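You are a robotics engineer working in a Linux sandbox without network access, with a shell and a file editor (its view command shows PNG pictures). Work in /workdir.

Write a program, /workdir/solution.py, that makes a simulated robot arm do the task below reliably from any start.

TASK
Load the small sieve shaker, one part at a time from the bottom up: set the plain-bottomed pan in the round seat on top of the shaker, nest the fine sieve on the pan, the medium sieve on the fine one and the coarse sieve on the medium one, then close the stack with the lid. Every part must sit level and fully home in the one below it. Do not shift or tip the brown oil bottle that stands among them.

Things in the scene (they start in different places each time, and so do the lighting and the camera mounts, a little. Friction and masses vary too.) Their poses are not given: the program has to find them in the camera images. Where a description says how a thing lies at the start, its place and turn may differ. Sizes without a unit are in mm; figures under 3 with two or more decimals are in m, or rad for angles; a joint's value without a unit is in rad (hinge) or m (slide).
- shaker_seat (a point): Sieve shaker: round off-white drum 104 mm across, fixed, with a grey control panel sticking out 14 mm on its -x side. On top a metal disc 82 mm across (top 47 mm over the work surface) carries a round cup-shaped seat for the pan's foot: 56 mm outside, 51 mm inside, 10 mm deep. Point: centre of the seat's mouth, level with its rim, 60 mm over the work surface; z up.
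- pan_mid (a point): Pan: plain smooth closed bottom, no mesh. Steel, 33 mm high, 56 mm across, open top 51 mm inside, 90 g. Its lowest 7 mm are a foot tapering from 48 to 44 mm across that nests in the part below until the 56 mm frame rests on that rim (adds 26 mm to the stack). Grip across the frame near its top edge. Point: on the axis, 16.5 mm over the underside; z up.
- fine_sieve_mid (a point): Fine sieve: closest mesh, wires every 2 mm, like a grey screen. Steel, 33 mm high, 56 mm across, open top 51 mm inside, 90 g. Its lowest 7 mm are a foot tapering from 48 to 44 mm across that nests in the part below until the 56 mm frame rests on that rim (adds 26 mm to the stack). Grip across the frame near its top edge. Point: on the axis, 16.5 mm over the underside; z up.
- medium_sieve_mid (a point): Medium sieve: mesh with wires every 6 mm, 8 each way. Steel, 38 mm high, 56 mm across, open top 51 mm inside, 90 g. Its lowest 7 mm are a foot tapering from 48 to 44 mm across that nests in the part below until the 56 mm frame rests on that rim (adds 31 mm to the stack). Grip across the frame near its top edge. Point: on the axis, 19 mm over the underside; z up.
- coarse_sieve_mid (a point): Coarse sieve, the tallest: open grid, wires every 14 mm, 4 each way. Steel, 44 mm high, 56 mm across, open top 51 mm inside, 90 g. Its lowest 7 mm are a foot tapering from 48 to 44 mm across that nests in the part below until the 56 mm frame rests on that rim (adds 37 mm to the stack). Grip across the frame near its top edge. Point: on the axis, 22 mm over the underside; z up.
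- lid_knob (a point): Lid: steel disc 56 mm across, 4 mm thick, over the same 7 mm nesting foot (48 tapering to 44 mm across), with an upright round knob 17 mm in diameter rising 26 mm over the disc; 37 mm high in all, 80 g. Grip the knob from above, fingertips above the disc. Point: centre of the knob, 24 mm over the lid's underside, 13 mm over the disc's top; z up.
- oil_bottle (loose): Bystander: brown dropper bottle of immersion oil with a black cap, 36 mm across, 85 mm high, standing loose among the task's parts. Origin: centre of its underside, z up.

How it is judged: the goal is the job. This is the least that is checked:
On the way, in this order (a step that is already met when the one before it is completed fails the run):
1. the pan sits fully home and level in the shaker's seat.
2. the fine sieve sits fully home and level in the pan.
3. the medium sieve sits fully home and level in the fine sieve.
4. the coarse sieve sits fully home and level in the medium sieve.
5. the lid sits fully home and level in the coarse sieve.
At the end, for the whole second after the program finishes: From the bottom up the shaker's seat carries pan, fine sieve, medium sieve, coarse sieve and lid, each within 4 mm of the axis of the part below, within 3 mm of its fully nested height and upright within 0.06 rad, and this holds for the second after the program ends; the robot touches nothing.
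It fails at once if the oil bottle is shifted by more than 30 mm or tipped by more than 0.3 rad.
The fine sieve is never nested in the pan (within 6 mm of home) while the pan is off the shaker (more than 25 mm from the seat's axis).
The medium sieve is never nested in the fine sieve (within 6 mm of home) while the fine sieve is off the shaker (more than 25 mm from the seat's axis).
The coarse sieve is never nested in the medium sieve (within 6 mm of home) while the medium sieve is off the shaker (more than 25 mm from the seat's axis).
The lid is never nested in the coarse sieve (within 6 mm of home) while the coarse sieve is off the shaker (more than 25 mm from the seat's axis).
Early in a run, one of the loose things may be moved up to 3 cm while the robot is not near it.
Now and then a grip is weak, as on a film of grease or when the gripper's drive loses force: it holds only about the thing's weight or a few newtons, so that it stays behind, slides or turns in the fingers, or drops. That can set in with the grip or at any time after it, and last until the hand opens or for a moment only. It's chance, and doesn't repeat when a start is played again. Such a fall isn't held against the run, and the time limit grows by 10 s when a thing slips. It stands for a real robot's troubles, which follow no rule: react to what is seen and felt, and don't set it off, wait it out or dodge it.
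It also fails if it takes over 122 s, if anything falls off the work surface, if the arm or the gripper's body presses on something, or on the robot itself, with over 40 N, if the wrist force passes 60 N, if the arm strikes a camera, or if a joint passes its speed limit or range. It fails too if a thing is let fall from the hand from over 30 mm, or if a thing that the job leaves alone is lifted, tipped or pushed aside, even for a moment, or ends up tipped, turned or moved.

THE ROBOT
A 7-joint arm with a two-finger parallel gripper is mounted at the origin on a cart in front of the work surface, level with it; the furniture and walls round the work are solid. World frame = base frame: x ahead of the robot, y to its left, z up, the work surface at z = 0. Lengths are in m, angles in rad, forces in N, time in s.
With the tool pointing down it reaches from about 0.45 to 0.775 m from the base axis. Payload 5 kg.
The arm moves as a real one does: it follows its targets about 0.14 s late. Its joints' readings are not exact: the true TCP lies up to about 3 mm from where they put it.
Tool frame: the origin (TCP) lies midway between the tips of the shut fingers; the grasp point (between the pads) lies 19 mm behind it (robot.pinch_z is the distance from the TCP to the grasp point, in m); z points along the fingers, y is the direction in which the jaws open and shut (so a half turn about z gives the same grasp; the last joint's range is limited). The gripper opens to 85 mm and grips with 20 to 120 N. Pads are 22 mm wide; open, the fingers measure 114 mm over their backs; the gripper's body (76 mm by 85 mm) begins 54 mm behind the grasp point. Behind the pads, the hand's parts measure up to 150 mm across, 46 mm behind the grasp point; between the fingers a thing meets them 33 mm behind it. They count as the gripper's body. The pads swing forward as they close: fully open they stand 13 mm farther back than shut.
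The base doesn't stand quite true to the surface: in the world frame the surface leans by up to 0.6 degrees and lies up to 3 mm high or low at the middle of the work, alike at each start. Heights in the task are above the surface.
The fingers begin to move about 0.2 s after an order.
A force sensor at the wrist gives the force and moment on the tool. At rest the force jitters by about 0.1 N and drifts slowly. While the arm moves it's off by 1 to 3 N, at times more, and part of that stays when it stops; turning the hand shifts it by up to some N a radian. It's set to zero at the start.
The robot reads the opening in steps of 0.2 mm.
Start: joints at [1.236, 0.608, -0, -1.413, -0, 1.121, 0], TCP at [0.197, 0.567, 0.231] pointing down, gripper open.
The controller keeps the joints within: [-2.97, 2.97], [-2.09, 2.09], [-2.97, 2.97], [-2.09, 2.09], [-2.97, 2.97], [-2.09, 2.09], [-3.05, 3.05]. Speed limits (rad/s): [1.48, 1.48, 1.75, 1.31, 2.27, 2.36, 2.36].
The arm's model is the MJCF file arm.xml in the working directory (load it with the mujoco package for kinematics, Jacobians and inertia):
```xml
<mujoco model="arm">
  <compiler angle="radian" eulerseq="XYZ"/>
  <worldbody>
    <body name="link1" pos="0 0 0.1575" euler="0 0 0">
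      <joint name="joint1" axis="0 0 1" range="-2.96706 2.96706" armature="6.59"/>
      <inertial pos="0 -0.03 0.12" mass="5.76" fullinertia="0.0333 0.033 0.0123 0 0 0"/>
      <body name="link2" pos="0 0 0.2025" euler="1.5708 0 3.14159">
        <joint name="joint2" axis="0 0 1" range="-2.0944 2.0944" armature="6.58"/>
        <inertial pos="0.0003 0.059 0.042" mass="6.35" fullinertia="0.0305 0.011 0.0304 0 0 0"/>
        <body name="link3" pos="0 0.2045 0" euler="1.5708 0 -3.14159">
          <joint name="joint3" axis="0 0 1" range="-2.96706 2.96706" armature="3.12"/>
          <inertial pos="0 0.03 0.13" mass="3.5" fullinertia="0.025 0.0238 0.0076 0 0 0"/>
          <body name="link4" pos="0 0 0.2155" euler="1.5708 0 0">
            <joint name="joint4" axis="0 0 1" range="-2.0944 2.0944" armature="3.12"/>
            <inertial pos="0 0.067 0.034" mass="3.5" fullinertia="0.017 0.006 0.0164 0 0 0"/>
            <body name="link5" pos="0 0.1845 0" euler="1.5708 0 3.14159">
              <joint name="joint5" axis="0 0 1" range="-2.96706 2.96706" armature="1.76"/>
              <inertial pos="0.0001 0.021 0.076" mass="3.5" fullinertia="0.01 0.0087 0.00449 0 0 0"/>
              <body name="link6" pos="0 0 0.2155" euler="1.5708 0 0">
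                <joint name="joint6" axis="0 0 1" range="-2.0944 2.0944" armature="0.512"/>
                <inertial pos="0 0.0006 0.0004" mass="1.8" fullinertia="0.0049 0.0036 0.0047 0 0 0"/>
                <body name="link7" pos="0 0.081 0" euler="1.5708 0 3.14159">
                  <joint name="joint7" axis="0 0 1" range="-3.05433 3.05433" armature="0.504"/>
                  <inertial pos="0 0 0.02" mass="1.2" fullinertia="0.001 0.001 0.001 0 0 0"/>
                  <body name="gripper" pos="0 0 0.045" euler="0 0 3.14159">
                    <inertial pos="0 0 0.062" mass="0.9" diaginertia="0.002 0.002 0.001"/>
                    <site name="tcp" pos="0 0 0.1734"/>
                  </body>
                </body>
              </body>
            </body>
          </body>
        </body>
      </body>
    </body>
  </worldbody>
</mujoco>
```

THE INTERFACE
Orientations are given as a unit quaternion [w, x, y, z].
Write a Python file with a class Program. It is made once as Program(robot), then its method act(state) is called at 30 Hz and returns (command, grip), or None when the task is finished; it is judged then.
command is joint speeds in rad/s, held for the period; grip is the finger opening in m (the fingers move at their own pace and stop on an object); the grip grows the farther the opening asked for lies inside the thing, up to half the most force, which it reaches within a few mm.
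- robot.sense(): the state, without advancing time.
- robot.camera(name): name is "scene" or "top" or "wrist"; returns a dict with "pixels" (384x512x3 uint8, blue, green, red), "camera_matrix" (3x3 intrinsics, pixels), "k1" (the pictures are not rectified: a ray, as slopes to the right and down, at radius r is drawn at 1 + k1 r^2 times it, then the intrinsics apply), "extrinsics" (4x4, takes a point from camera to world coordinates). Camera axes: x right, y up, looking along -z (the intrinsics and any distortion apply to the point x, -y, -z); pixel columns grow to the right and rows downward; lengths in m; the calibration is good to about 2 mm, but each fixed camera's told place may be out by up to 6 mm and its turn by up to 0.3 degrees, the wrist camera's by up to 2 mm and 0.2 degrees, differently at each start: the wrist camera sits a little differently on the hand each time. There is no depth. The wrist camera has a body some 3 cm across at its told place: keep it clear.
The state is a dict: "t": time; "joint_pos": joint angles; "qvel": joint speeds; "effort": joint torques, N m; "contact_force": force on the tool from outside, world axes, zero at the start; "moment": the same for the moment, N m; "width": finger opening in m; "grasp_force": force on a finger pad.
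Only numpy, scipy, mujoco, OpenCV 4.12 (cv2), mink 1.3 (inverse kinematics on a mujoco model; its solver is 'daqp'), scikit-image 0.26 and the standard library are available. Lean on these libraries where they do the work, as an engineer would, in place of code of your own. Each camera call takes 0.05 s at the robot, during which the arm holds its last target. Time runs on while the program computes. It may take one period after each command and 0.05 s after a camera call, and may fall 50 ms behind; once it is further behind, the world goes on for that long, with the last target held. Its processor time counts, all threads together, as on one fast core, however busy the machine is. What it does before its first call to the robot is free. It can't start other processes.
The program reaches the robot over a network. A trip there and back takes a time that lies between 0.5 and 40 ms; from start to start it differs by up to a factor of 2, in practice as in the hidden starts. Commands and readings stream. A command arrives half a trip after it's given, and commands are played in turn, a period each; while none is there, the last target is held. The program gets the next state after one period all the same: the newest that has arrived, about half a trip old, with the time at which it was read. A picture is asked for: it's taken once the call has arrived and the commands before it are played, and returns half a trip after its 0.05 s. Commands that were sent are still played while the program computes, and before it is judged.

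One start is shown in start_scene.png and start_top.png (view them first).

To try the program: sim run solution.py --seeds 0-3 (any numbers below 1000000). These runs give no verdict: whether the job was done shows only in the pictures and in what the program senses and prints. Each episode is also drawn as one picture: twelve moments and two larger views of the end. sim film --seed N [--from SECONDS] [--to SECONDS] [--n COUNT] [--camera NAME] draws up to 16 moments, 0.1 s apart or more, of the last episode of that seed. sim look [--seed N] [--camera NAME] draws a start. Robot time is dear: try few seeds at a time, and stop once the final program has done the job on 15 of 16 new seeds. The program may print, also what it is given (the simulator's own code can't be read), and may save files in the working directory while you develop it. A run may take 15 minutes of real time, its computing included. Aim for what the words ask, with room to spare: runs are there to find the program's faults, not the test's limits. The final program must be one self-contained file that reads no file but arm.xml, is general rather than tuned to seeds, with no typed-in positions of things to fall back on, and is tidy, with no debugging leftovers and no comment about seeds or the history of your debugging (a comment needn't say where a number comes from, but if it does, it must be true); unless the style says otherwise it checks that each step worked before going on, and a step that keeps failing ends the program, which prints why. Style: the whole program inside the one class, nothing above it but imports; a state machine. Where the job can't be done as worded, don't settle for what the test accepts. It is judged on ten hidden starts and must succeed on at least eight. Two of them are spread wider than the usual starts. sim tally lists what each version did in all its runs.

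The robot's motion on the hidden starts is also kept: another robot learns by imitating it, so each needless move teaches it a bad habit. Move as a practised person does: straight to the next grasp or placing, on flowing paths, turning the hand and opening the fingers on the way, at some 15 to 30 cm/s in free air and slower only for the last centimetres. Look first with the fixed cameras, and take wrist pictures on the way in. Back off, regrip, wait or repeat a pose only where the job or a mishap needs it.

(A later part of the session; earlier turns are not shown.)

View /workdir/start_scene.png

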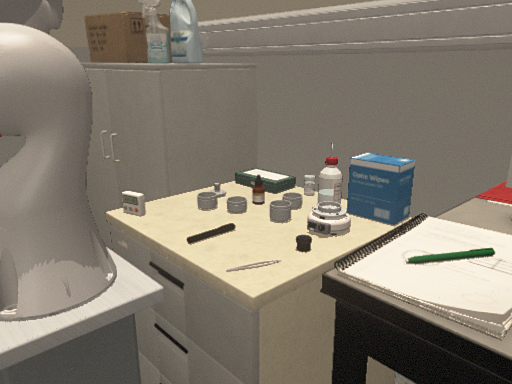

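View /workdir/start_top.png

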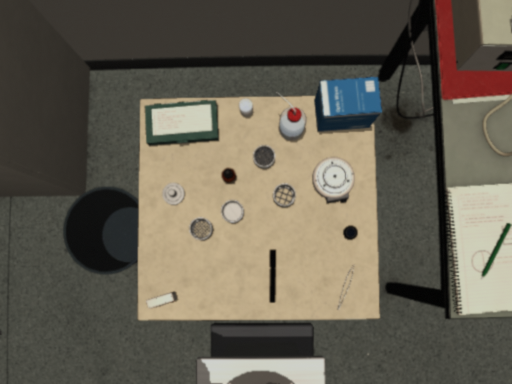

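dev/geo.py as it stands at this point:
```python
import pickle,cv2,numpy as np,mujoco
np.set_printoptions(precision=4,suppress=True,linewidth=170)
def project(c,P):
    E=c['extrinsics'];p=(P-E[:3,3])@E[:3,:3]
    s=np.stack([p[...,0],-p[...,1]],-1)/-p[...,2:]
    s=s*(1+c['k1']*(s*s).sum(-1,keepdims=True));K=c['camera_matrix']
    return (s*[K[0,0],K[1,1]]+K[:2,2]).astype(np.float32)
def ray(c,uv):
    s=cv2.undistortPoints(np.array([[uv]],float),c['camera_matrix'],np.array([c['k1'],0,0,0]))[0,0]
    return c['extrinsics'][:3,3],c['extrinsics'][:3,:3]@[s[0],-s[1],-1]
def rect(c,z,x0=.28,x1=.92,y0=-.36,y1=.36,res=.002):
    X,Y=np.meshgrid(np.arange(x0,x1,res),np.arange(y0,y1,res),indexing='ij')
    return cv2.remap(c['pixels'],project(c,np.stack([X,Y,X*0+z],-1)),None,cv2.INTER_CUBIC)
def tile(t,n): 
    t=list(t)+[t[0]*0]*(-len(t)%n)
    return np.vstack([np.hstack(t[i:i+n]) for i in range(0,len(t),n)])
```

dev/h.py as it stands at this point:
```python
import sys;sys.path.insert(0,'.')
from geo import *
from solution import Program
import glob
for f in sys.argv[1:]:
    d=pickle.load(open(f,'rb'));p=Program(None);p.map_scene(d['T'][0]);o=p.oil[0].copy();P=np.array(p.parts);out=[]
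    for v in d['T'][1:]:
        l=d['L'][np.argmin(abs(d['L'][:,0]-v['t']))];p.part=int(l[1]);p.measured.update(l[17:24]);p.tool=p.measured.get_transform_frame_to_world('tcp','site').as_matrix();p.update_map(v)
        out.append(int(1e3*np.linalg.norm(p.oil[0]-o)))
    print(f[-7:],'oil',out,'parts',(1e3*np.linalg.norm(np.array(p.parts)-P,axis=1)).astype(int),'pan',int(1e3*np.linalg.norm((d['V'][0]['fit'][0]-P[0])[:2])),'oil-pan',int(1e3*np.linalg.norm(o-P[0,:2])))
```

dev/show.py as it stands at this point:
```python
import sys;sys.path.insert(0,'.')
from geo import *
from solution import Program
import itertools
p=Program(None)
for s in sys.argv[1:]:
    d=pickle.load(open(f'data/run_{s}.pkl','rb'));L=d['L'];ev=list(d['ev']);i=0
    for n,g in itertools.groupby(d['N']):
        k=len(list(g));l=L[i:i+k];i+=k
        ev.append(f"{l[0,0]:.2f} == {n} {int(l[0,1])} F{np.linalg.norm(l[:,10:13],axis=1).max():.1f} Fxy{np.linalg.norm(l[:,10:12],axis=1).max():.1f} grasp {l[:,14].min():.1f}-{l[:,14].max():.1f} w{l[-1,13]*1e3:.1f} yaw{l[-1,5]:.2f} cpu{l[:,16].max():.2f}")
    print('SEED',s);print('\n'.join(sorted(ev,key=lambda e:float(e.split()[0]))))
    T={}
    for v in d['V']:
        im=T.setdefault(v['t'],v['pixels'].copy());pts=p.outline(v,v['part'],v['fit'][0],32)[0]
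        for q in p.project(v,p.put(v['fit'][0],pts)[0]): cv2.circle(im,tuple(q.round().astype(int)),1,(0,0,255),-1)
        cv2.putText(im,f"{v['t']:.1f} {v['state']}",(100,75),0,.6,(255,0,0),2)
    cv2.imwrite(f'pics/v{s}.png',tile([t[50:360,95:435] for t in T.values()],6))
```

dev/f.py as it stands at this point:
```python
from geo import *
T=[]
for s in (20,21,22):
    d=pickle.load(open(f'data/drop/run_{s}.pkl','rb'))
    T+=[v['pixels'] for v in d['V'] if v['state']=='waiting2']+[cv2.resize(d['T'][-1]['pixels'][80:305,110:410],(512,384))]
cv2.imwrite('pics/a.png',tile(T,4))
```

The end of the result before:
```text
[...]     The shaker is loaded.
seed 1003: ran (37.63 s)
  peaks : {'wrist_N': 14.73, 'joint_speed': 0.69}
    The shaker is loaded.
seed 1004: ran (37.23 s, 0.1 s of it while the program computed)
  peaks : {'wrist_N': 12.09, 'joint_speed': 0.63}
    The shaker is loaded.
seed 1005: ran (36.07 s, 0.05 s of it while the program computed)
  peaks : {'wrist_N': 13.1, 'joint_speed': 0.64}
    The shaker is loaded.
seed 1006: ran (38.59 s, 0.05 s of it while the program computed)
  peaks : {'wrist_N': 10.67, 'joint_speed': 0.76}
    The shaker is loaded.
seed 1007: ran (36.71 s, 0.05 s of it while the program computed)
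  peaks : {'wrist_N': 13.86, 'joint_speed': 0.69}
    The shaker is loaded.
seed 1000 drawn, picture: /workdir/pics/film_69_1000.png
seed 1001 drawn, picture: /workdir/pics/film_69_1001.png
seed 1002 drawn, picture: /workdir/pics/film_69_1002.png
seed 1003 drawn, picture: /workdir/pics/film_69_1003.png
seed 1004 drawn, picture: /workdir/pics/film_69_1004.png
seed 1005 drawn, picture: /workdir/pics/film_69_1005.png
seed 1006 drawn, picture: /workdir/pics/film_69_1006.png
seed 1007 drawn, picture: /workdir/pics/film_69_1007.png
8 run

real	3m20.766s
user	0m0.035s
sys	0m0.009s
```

```bash
cd /workdir; sim run solution.py --seeds 1008-1015 | sed 's/(forces.*limit)//' | grep -v -E "printed|drawn"
for s in $(seq 1000 1015); do for c in top scene; do p=$(sim film --seed $s --n 2 --camera $c | grep -o '/workdir.*png'); mv $p data/end_${c}_$s.png; done; done
cat > dev/ends.py <<'E'
from geo import *
import glob
T=[cv2.imread(glob.glob(f'pics/film_*_{s}.png')[0])[675:,:600][80:400,140:500] for s in range(1000,1016)]
cv2.imwrite('pics/a.png',tile(T,4))
print(cv2.imread('data/end_top_1000.png').shape)
E
python dev/ends.py
```

View /workdir/pics/a.png

View /workdir/data/end_scene_1000.png

```text
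seed 1008: ran (36.96 s, 0.1 s of it while the program computed)
  peaks : {'wrist_N': 23.91, 'joint_speed': 0.57}
    The shaker is loaded.
seed 1009: ran (37.79 s)
  peaks : {'wrist_N': 13.26, 'joint_speed': 0.59}
    The shaker is loaded.
seed 1010: ran (37.49 s, 0.1 s of it while the program computed)
  peaks : {'wrist_N': 21.02, 'joint_speed': 0.48}
    The shaker is loaded.
seed 1011: ran (37.74 s, 0.11 s of it while the program computed)
  peaks : {'wrist_N': 10.68, 'joint_speed': 0.61}
    The shaker is loaded.
seed 1012: ran (34.63 s, 0.05 s of it while the program computed)
  peaks : {'wrist_N': 11.07, 'joint_speed': 0.61}
    The shaker is loaded.
seed 1013: ran (36.42 s, 0.05 s of it while the program computed)
  peaks : {'wrist_N': 12.08, 'joint_speed': 0.57}
    The shaker is loaded.
seed 1014: ran (37.41 s, 0.05 s of it while the program computed)
  peaks : {'wrist_N': 14.49, 'joint_speed': 0.68}
    The shaker is loaded.
seed 1015: ran (36.55 s, 0.1 s of it while the program computed)
  peaks : {'wrist_N': 19.36, 'joint_speed': 0.59}
    The shaker is loaded.
8 run
(450, 1200, 3)
```

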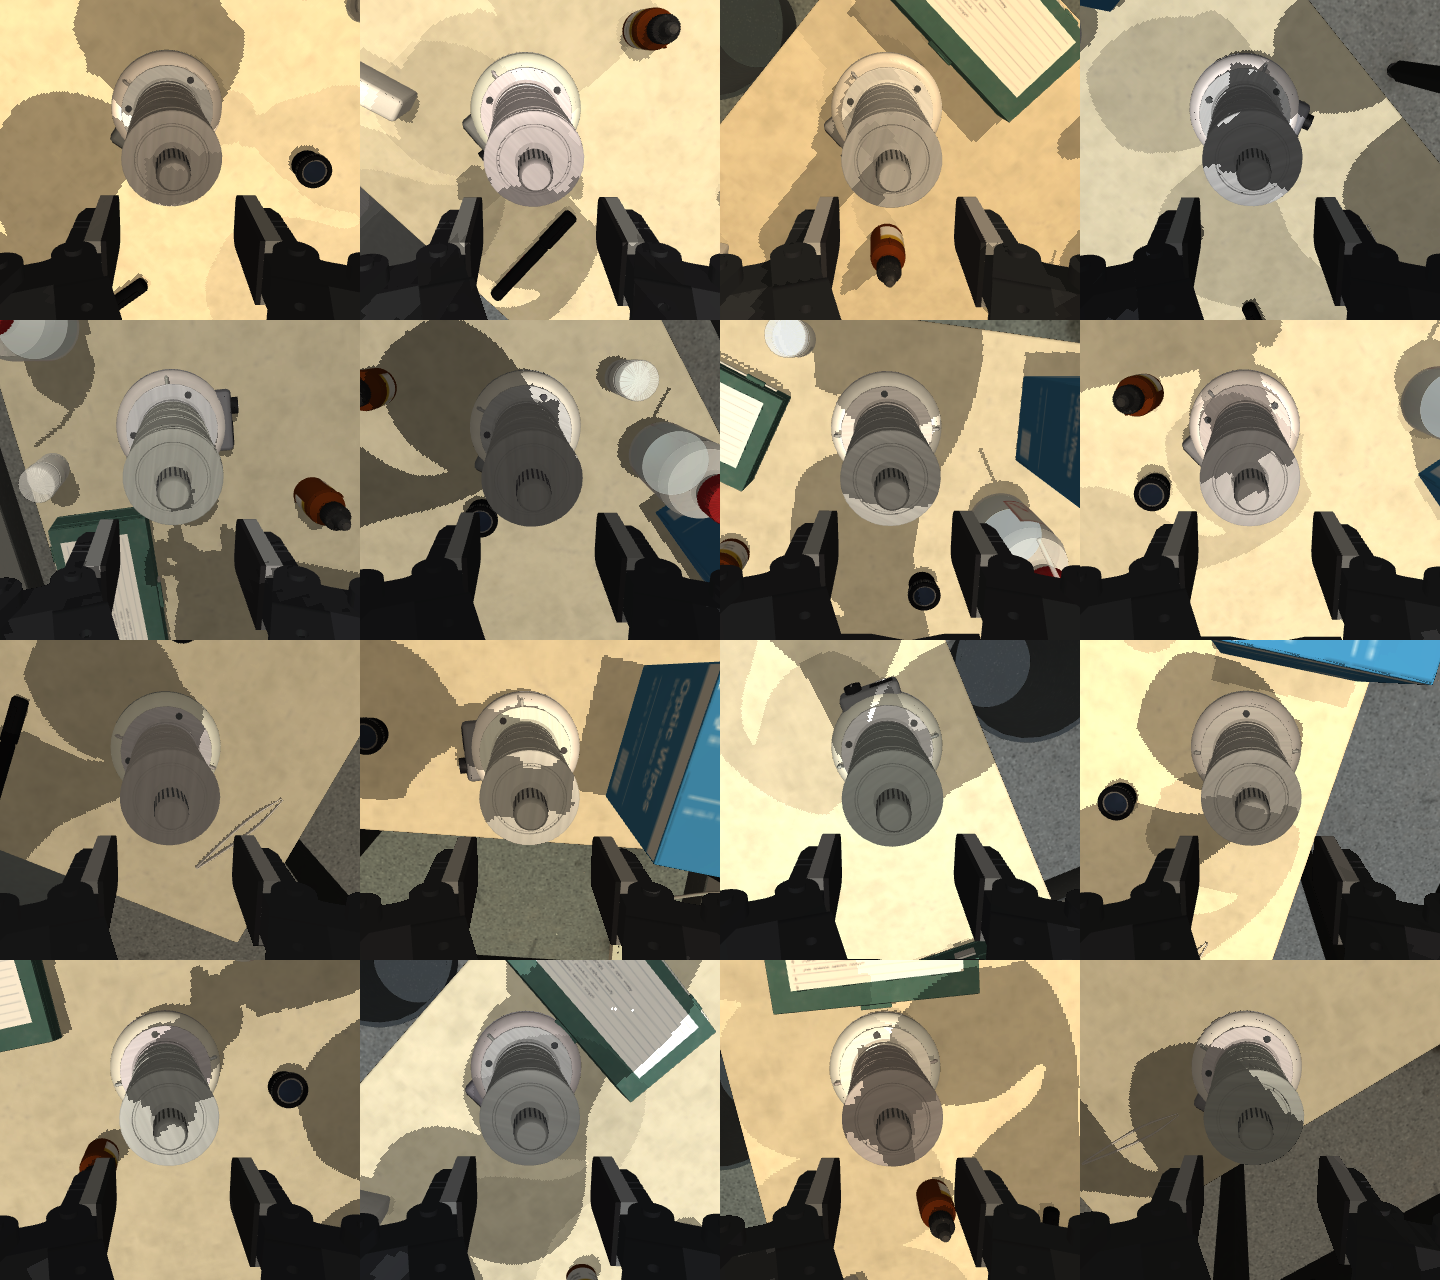

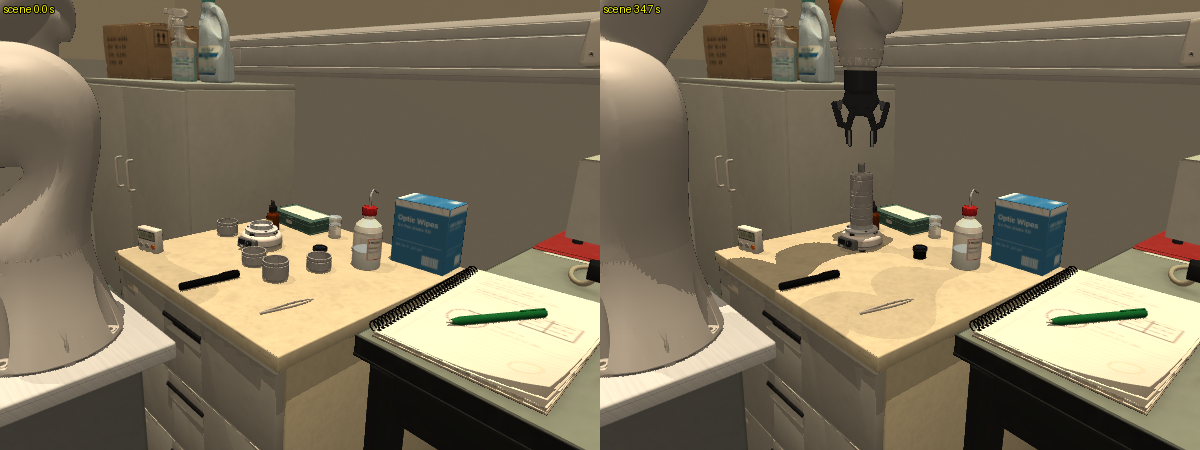

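```bash
cd /workdir; for s in $(seq 1000 1015); do p=$(sim film --seed $s --from 4 --to 31 --n 16 --camera wrist | grep -o '/workdir.*png'); mv $p data/ord_$s.png; done
cat > dev/ends.py <<'E'
from geo import *
T=[];R=[]
for s in range(1000,1016):
    im=cv2.imread(f'data/end_scene_{s}.png',0);a,b=im[:,:600],im[:,600:]
    T.append(cv2.resize(cv2.merge([b,b,a])[130:350,110:510],None,fx=1.25,fy=1.25))
    im=cv2.imread(f'data/ord_{s}.png');h,w=im.shape[0]//4,im.shape[1]//4
    R.append(np.hstack([im[i*h+95:i*h+215,j*w+100:j*w+220] for i in range(4) for j in range(4)]))
cv2.imwrite('pics/a.png',tile(T,4));cv2.imwrite('pics/b.png',np.vstack(R))
E
python dev/ends.py; sim tally | tail -8; grep -n -i -E "seed|debug|pickle|open\(" solution.py
```

View /workdir/pics/a.png

View /workdir/pics/b.png

```text
version 38, dev/w_111.py: 1 runs, on seeds 111; peak wrist force 24 N, highest fall 0 mm, largest shift of a thing to be left alone 0 mm
version 39, dev/w_114.py: 1 runs, on seeds 114; peak wrist force 21 N, highest fall 0 mm, largest shift of a thing to be left alone 0 mm
version 40, dev/w_175.py: 1 runs, on seeds 175; peak wrist force 20 N, highest fall 0 mm, largest shift of a thing to be left alone 7 mm
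version 41, dev/w_51.py: 1 runs, on seeds 51; peak wrist force 61 N, highest fall 71 mm, largest shift of a thing to be left alone 0 mm
version 42, dev/w_52.py: 1 runs, on seeds 52; peak wrist force 13 N, highest fall 27 mm, largest shift of a thing to be left alone 0 mm
version 43, dev/w_51.py: 1 runs, on seeds 51; peak wrist force 12 N, highest fall 80 mm, largest shift of a thing to be left alone 0 mm
version 44, dev/w_54.py: 1 runs, on seeds 54; peak wrist force 12 N, highest fall 81 mm, largest shift of a thing to be left alone 0 mm
version 45, solution.py as it stands: 16 runs, on seeds 1000-1015; peak wrist force 24 N, highest fall 0 mm, largest shift of a thing to be left alone 0 mm
```

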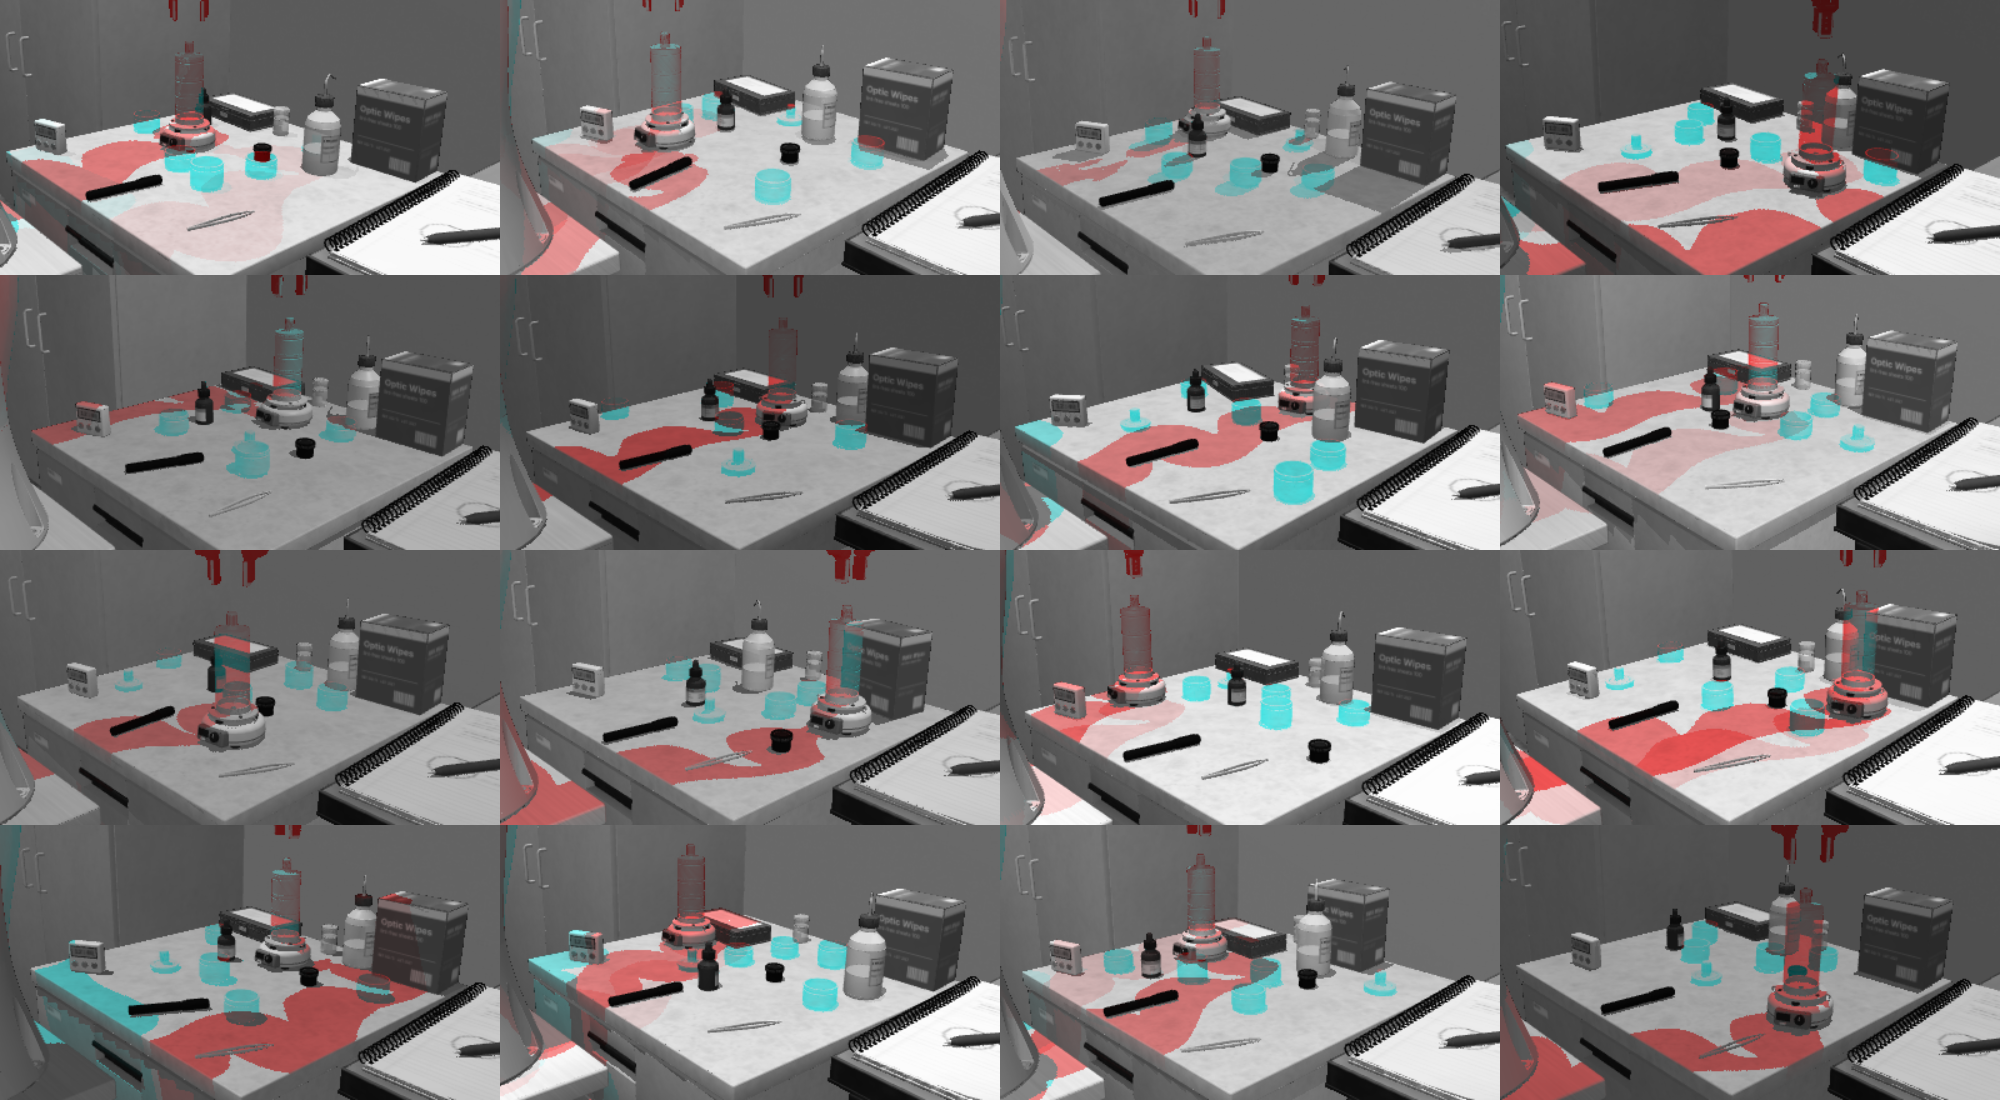

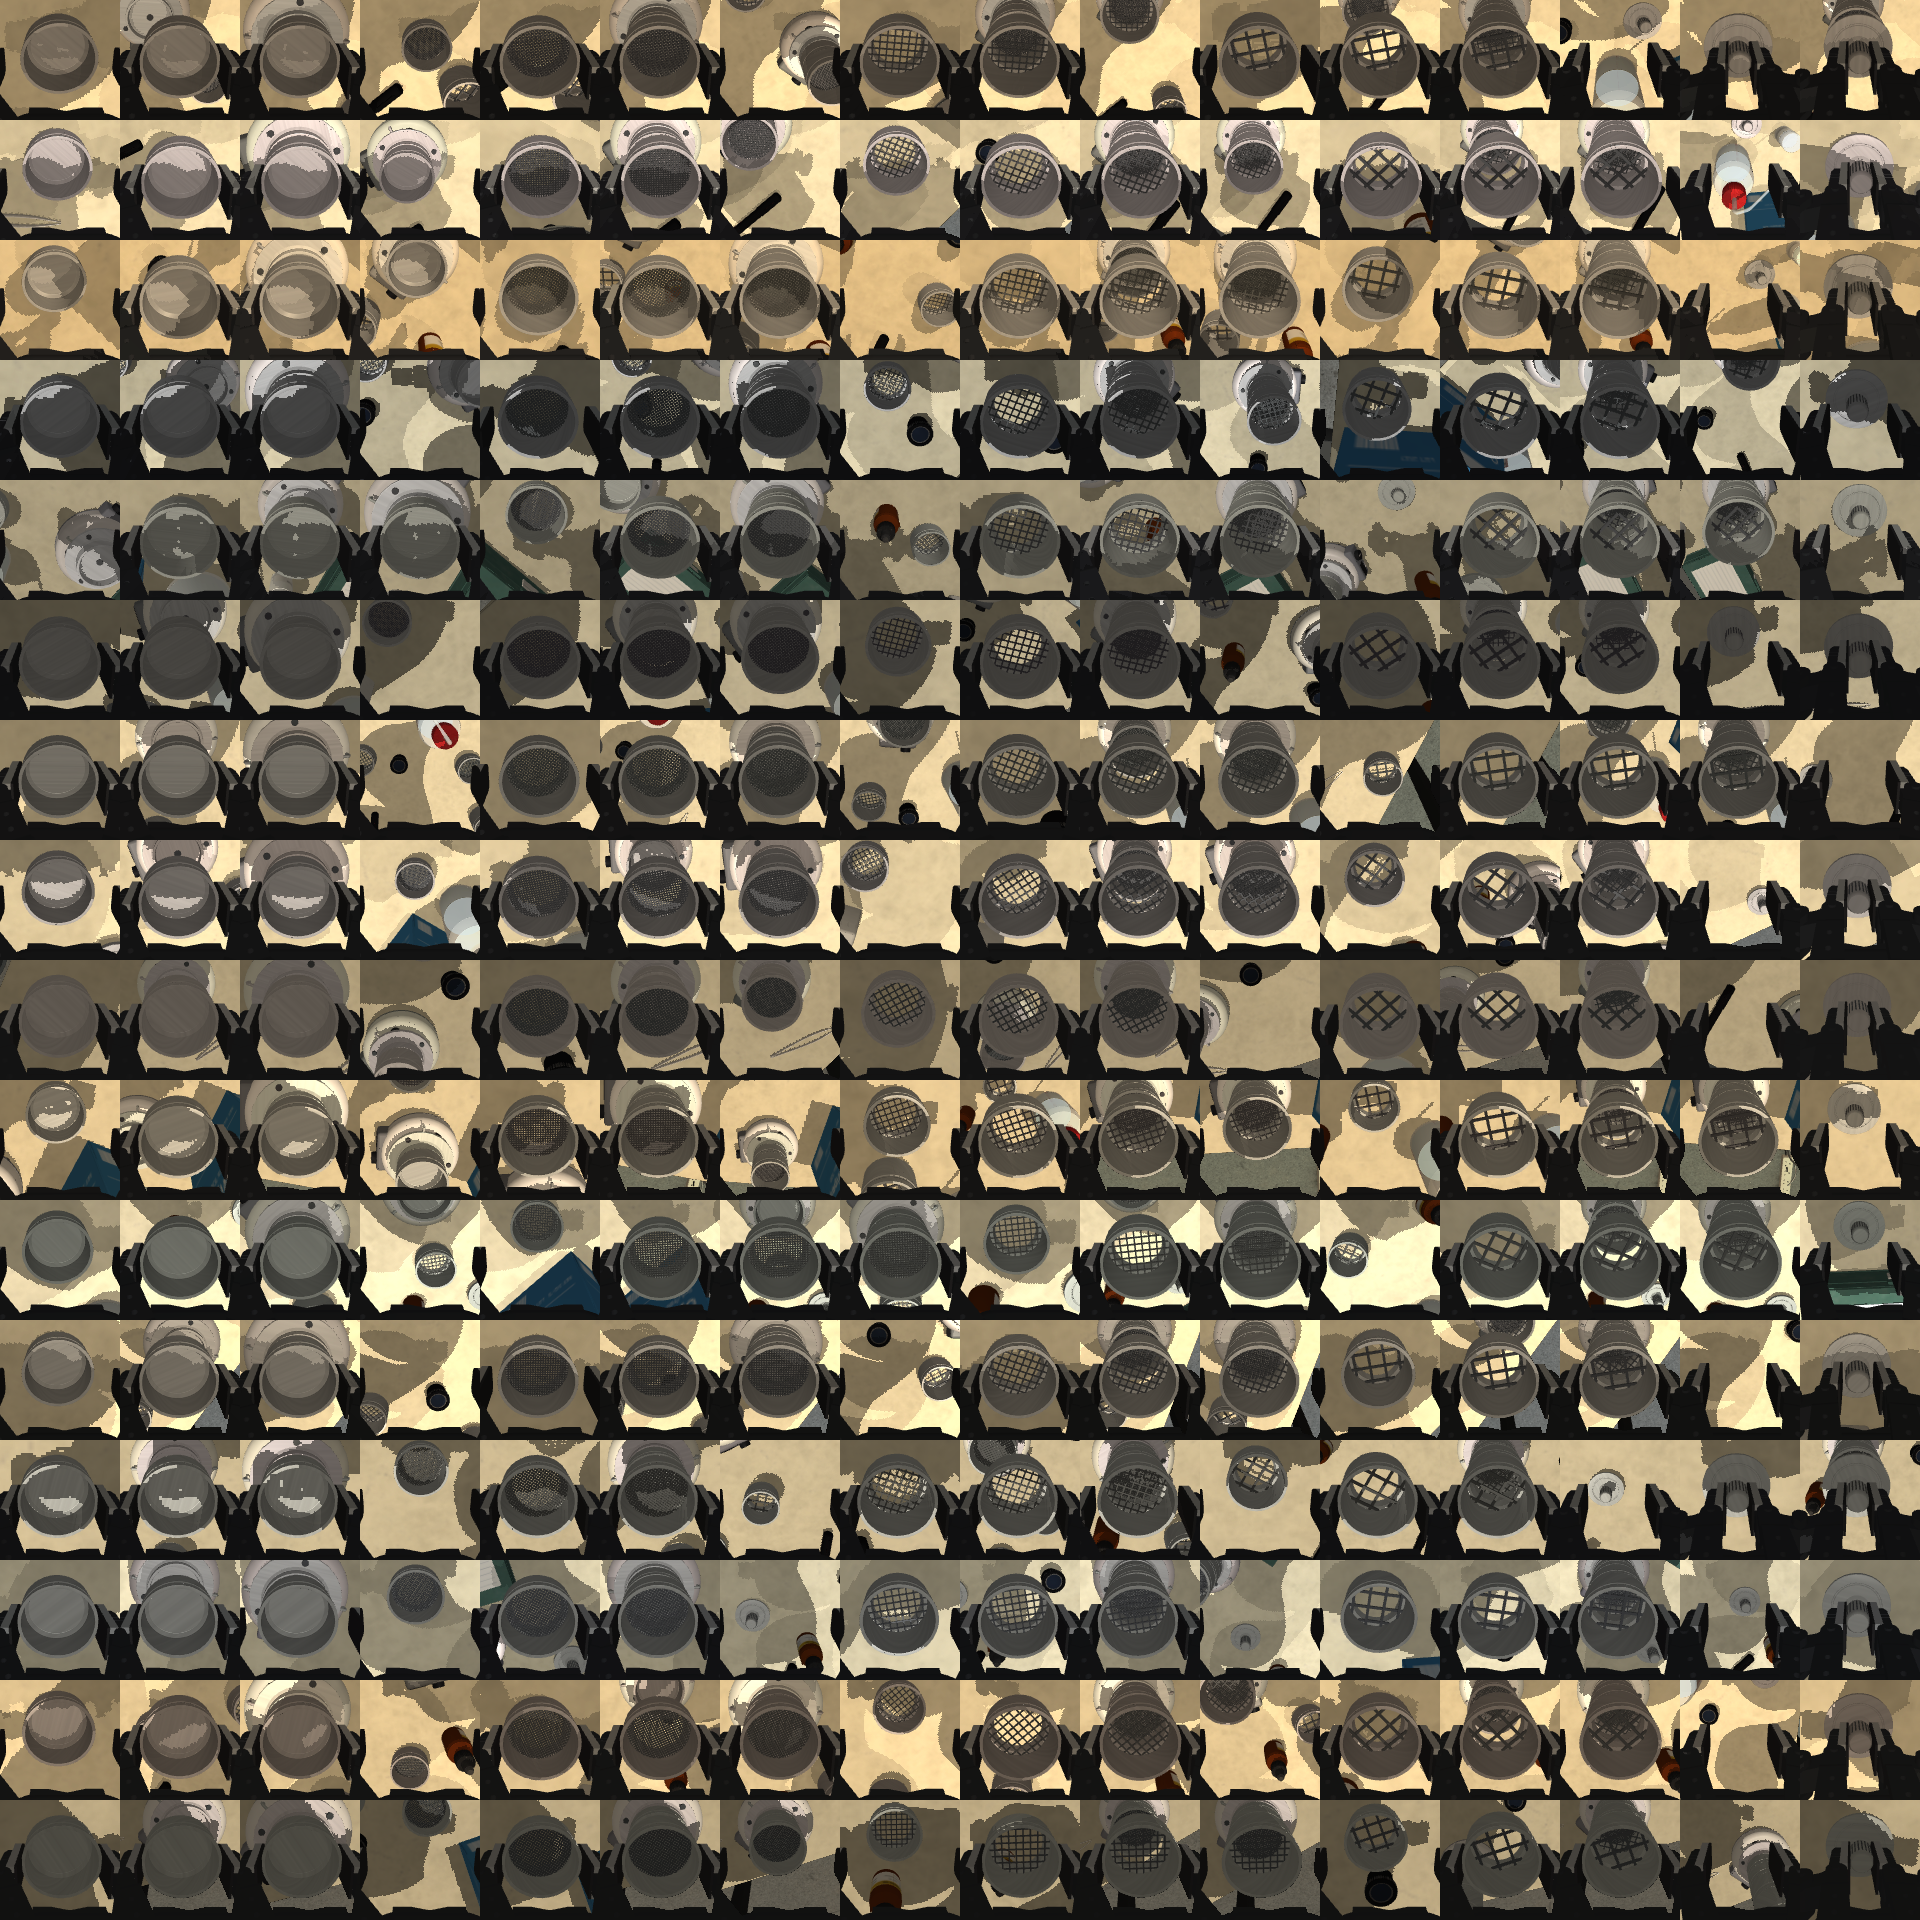

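```bash
cd /workdir; sim tally | grep -v "alone 0 mm"; sim tally | grep -v "fall 0 mm" | cut -c1-110; python dev/h.py data/run_175.pkl; python dev/show.py 175 | grep -E "reach"; p=$(sim film --seed 175 --n 2 --camera scene | grep -o '/workdir.*png'); python - <<E
import cv2
im=cv2.imread('$p',0);a,b=im[:,:600],im[:,600:];cv2.imwrite('pics/a.png',cv2.resize(cv2.merge([b,b,a])[130:350,110:510],None,fx=3,fy=3))
E
```

View /workdir/pics/a.png

View /workdir/pics/v175.png

```text
versions 1-33: 50 runs
version 40, dev/w_175.py: 1 runs, on seeds 175; peak wrist force 20 N, highest fall 0 mm, largest shift of a thing to be left alone 7 mm
versions 1-33: 50 runs
version 34, dev/w_50.py: 1 runs, on seeds 50; peak wrist force 16 N, highest fall 30 mm, largest shift of a th
version 35, dev/w_51.py: 1 runs, on seeds 51; peak wrist force 64 N, highest fall 24 mm, largest shift of a th
version 36, dev/w_52.py: 1 runs, on seeds 52; peak wrist force 61 N, highest fall 26 mm, largest shift of a th
version 37, dev/w_53.py: 1 runs, on seeds 53; peak wrist force 38 N, highest fall 70 mm, largest shift of a th
version 41, dev/w_51.py: 1 runs, on seeds 51; peak wrist force 61 N, highest fall 71 mm, largest shift of a th
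version 42, dev/w_52.py: 1 runs, on seeds 52; peak wrist force 13 N, highest fall 27 mm, largest shift of a th
version 43, dev/w_51.py: 1 runs, on seeds 51; peak wrist force 12 N, highest fall 80 mm, largest shift of a th
version 44, dev/w_54.py: 1 runs, on seeds 54; peak wrist force 12 N, highest fall 81 mm, largest shift of a th
175.pkl oil [0, 0, 7, 7, 7, 7, 7, 7, 7, 7] parts [ 0  7 32  8  7] pan 3 oil-pan 173
0.20 == reach 0 F5.0 Fxy4.4 grasp 0.0-0.0 w80.0 yaw0.32 cpu0.04
2.43 reach fit 0 [-1.6, 3.0, -2.1, -2.5, 11.4] 0.88
7.86 == reach 1 F3.8 Fxy3.0 grasp 0.0-0.0 w80.0 yaw1.24 cpu0.03
9.16 reach fit 1 [-3.3, -3.1, -3.4, -0.0, 4.3] 0.93
13.50 == reach 2 F4.1 Fxy2.8 grasp 0.0-0.0 w80.0 yaw0.37 cpu0.03
15.33 reach fit 2 [-5.6, -1.9, -2.4, -1.0, 12.7] 0.91
20.18 == reach 3 F4.5 Fxy2.9 grasp 0.0-0.0 w80.0 yaw0.28 cpu0.03
21.54 reach fit 3 [-4.5, -3.7, -4.5, 3.0, 11.1] 0.86
26.05 == reach 4 F3.8 Fxy3.3 grasp 0.0-0.0 w44.9 yaw0.29 cpu0.02
27.58 reach fit 4 [-1.4, -2.8, -5.8, 1.2, -3.7] 0.7
```

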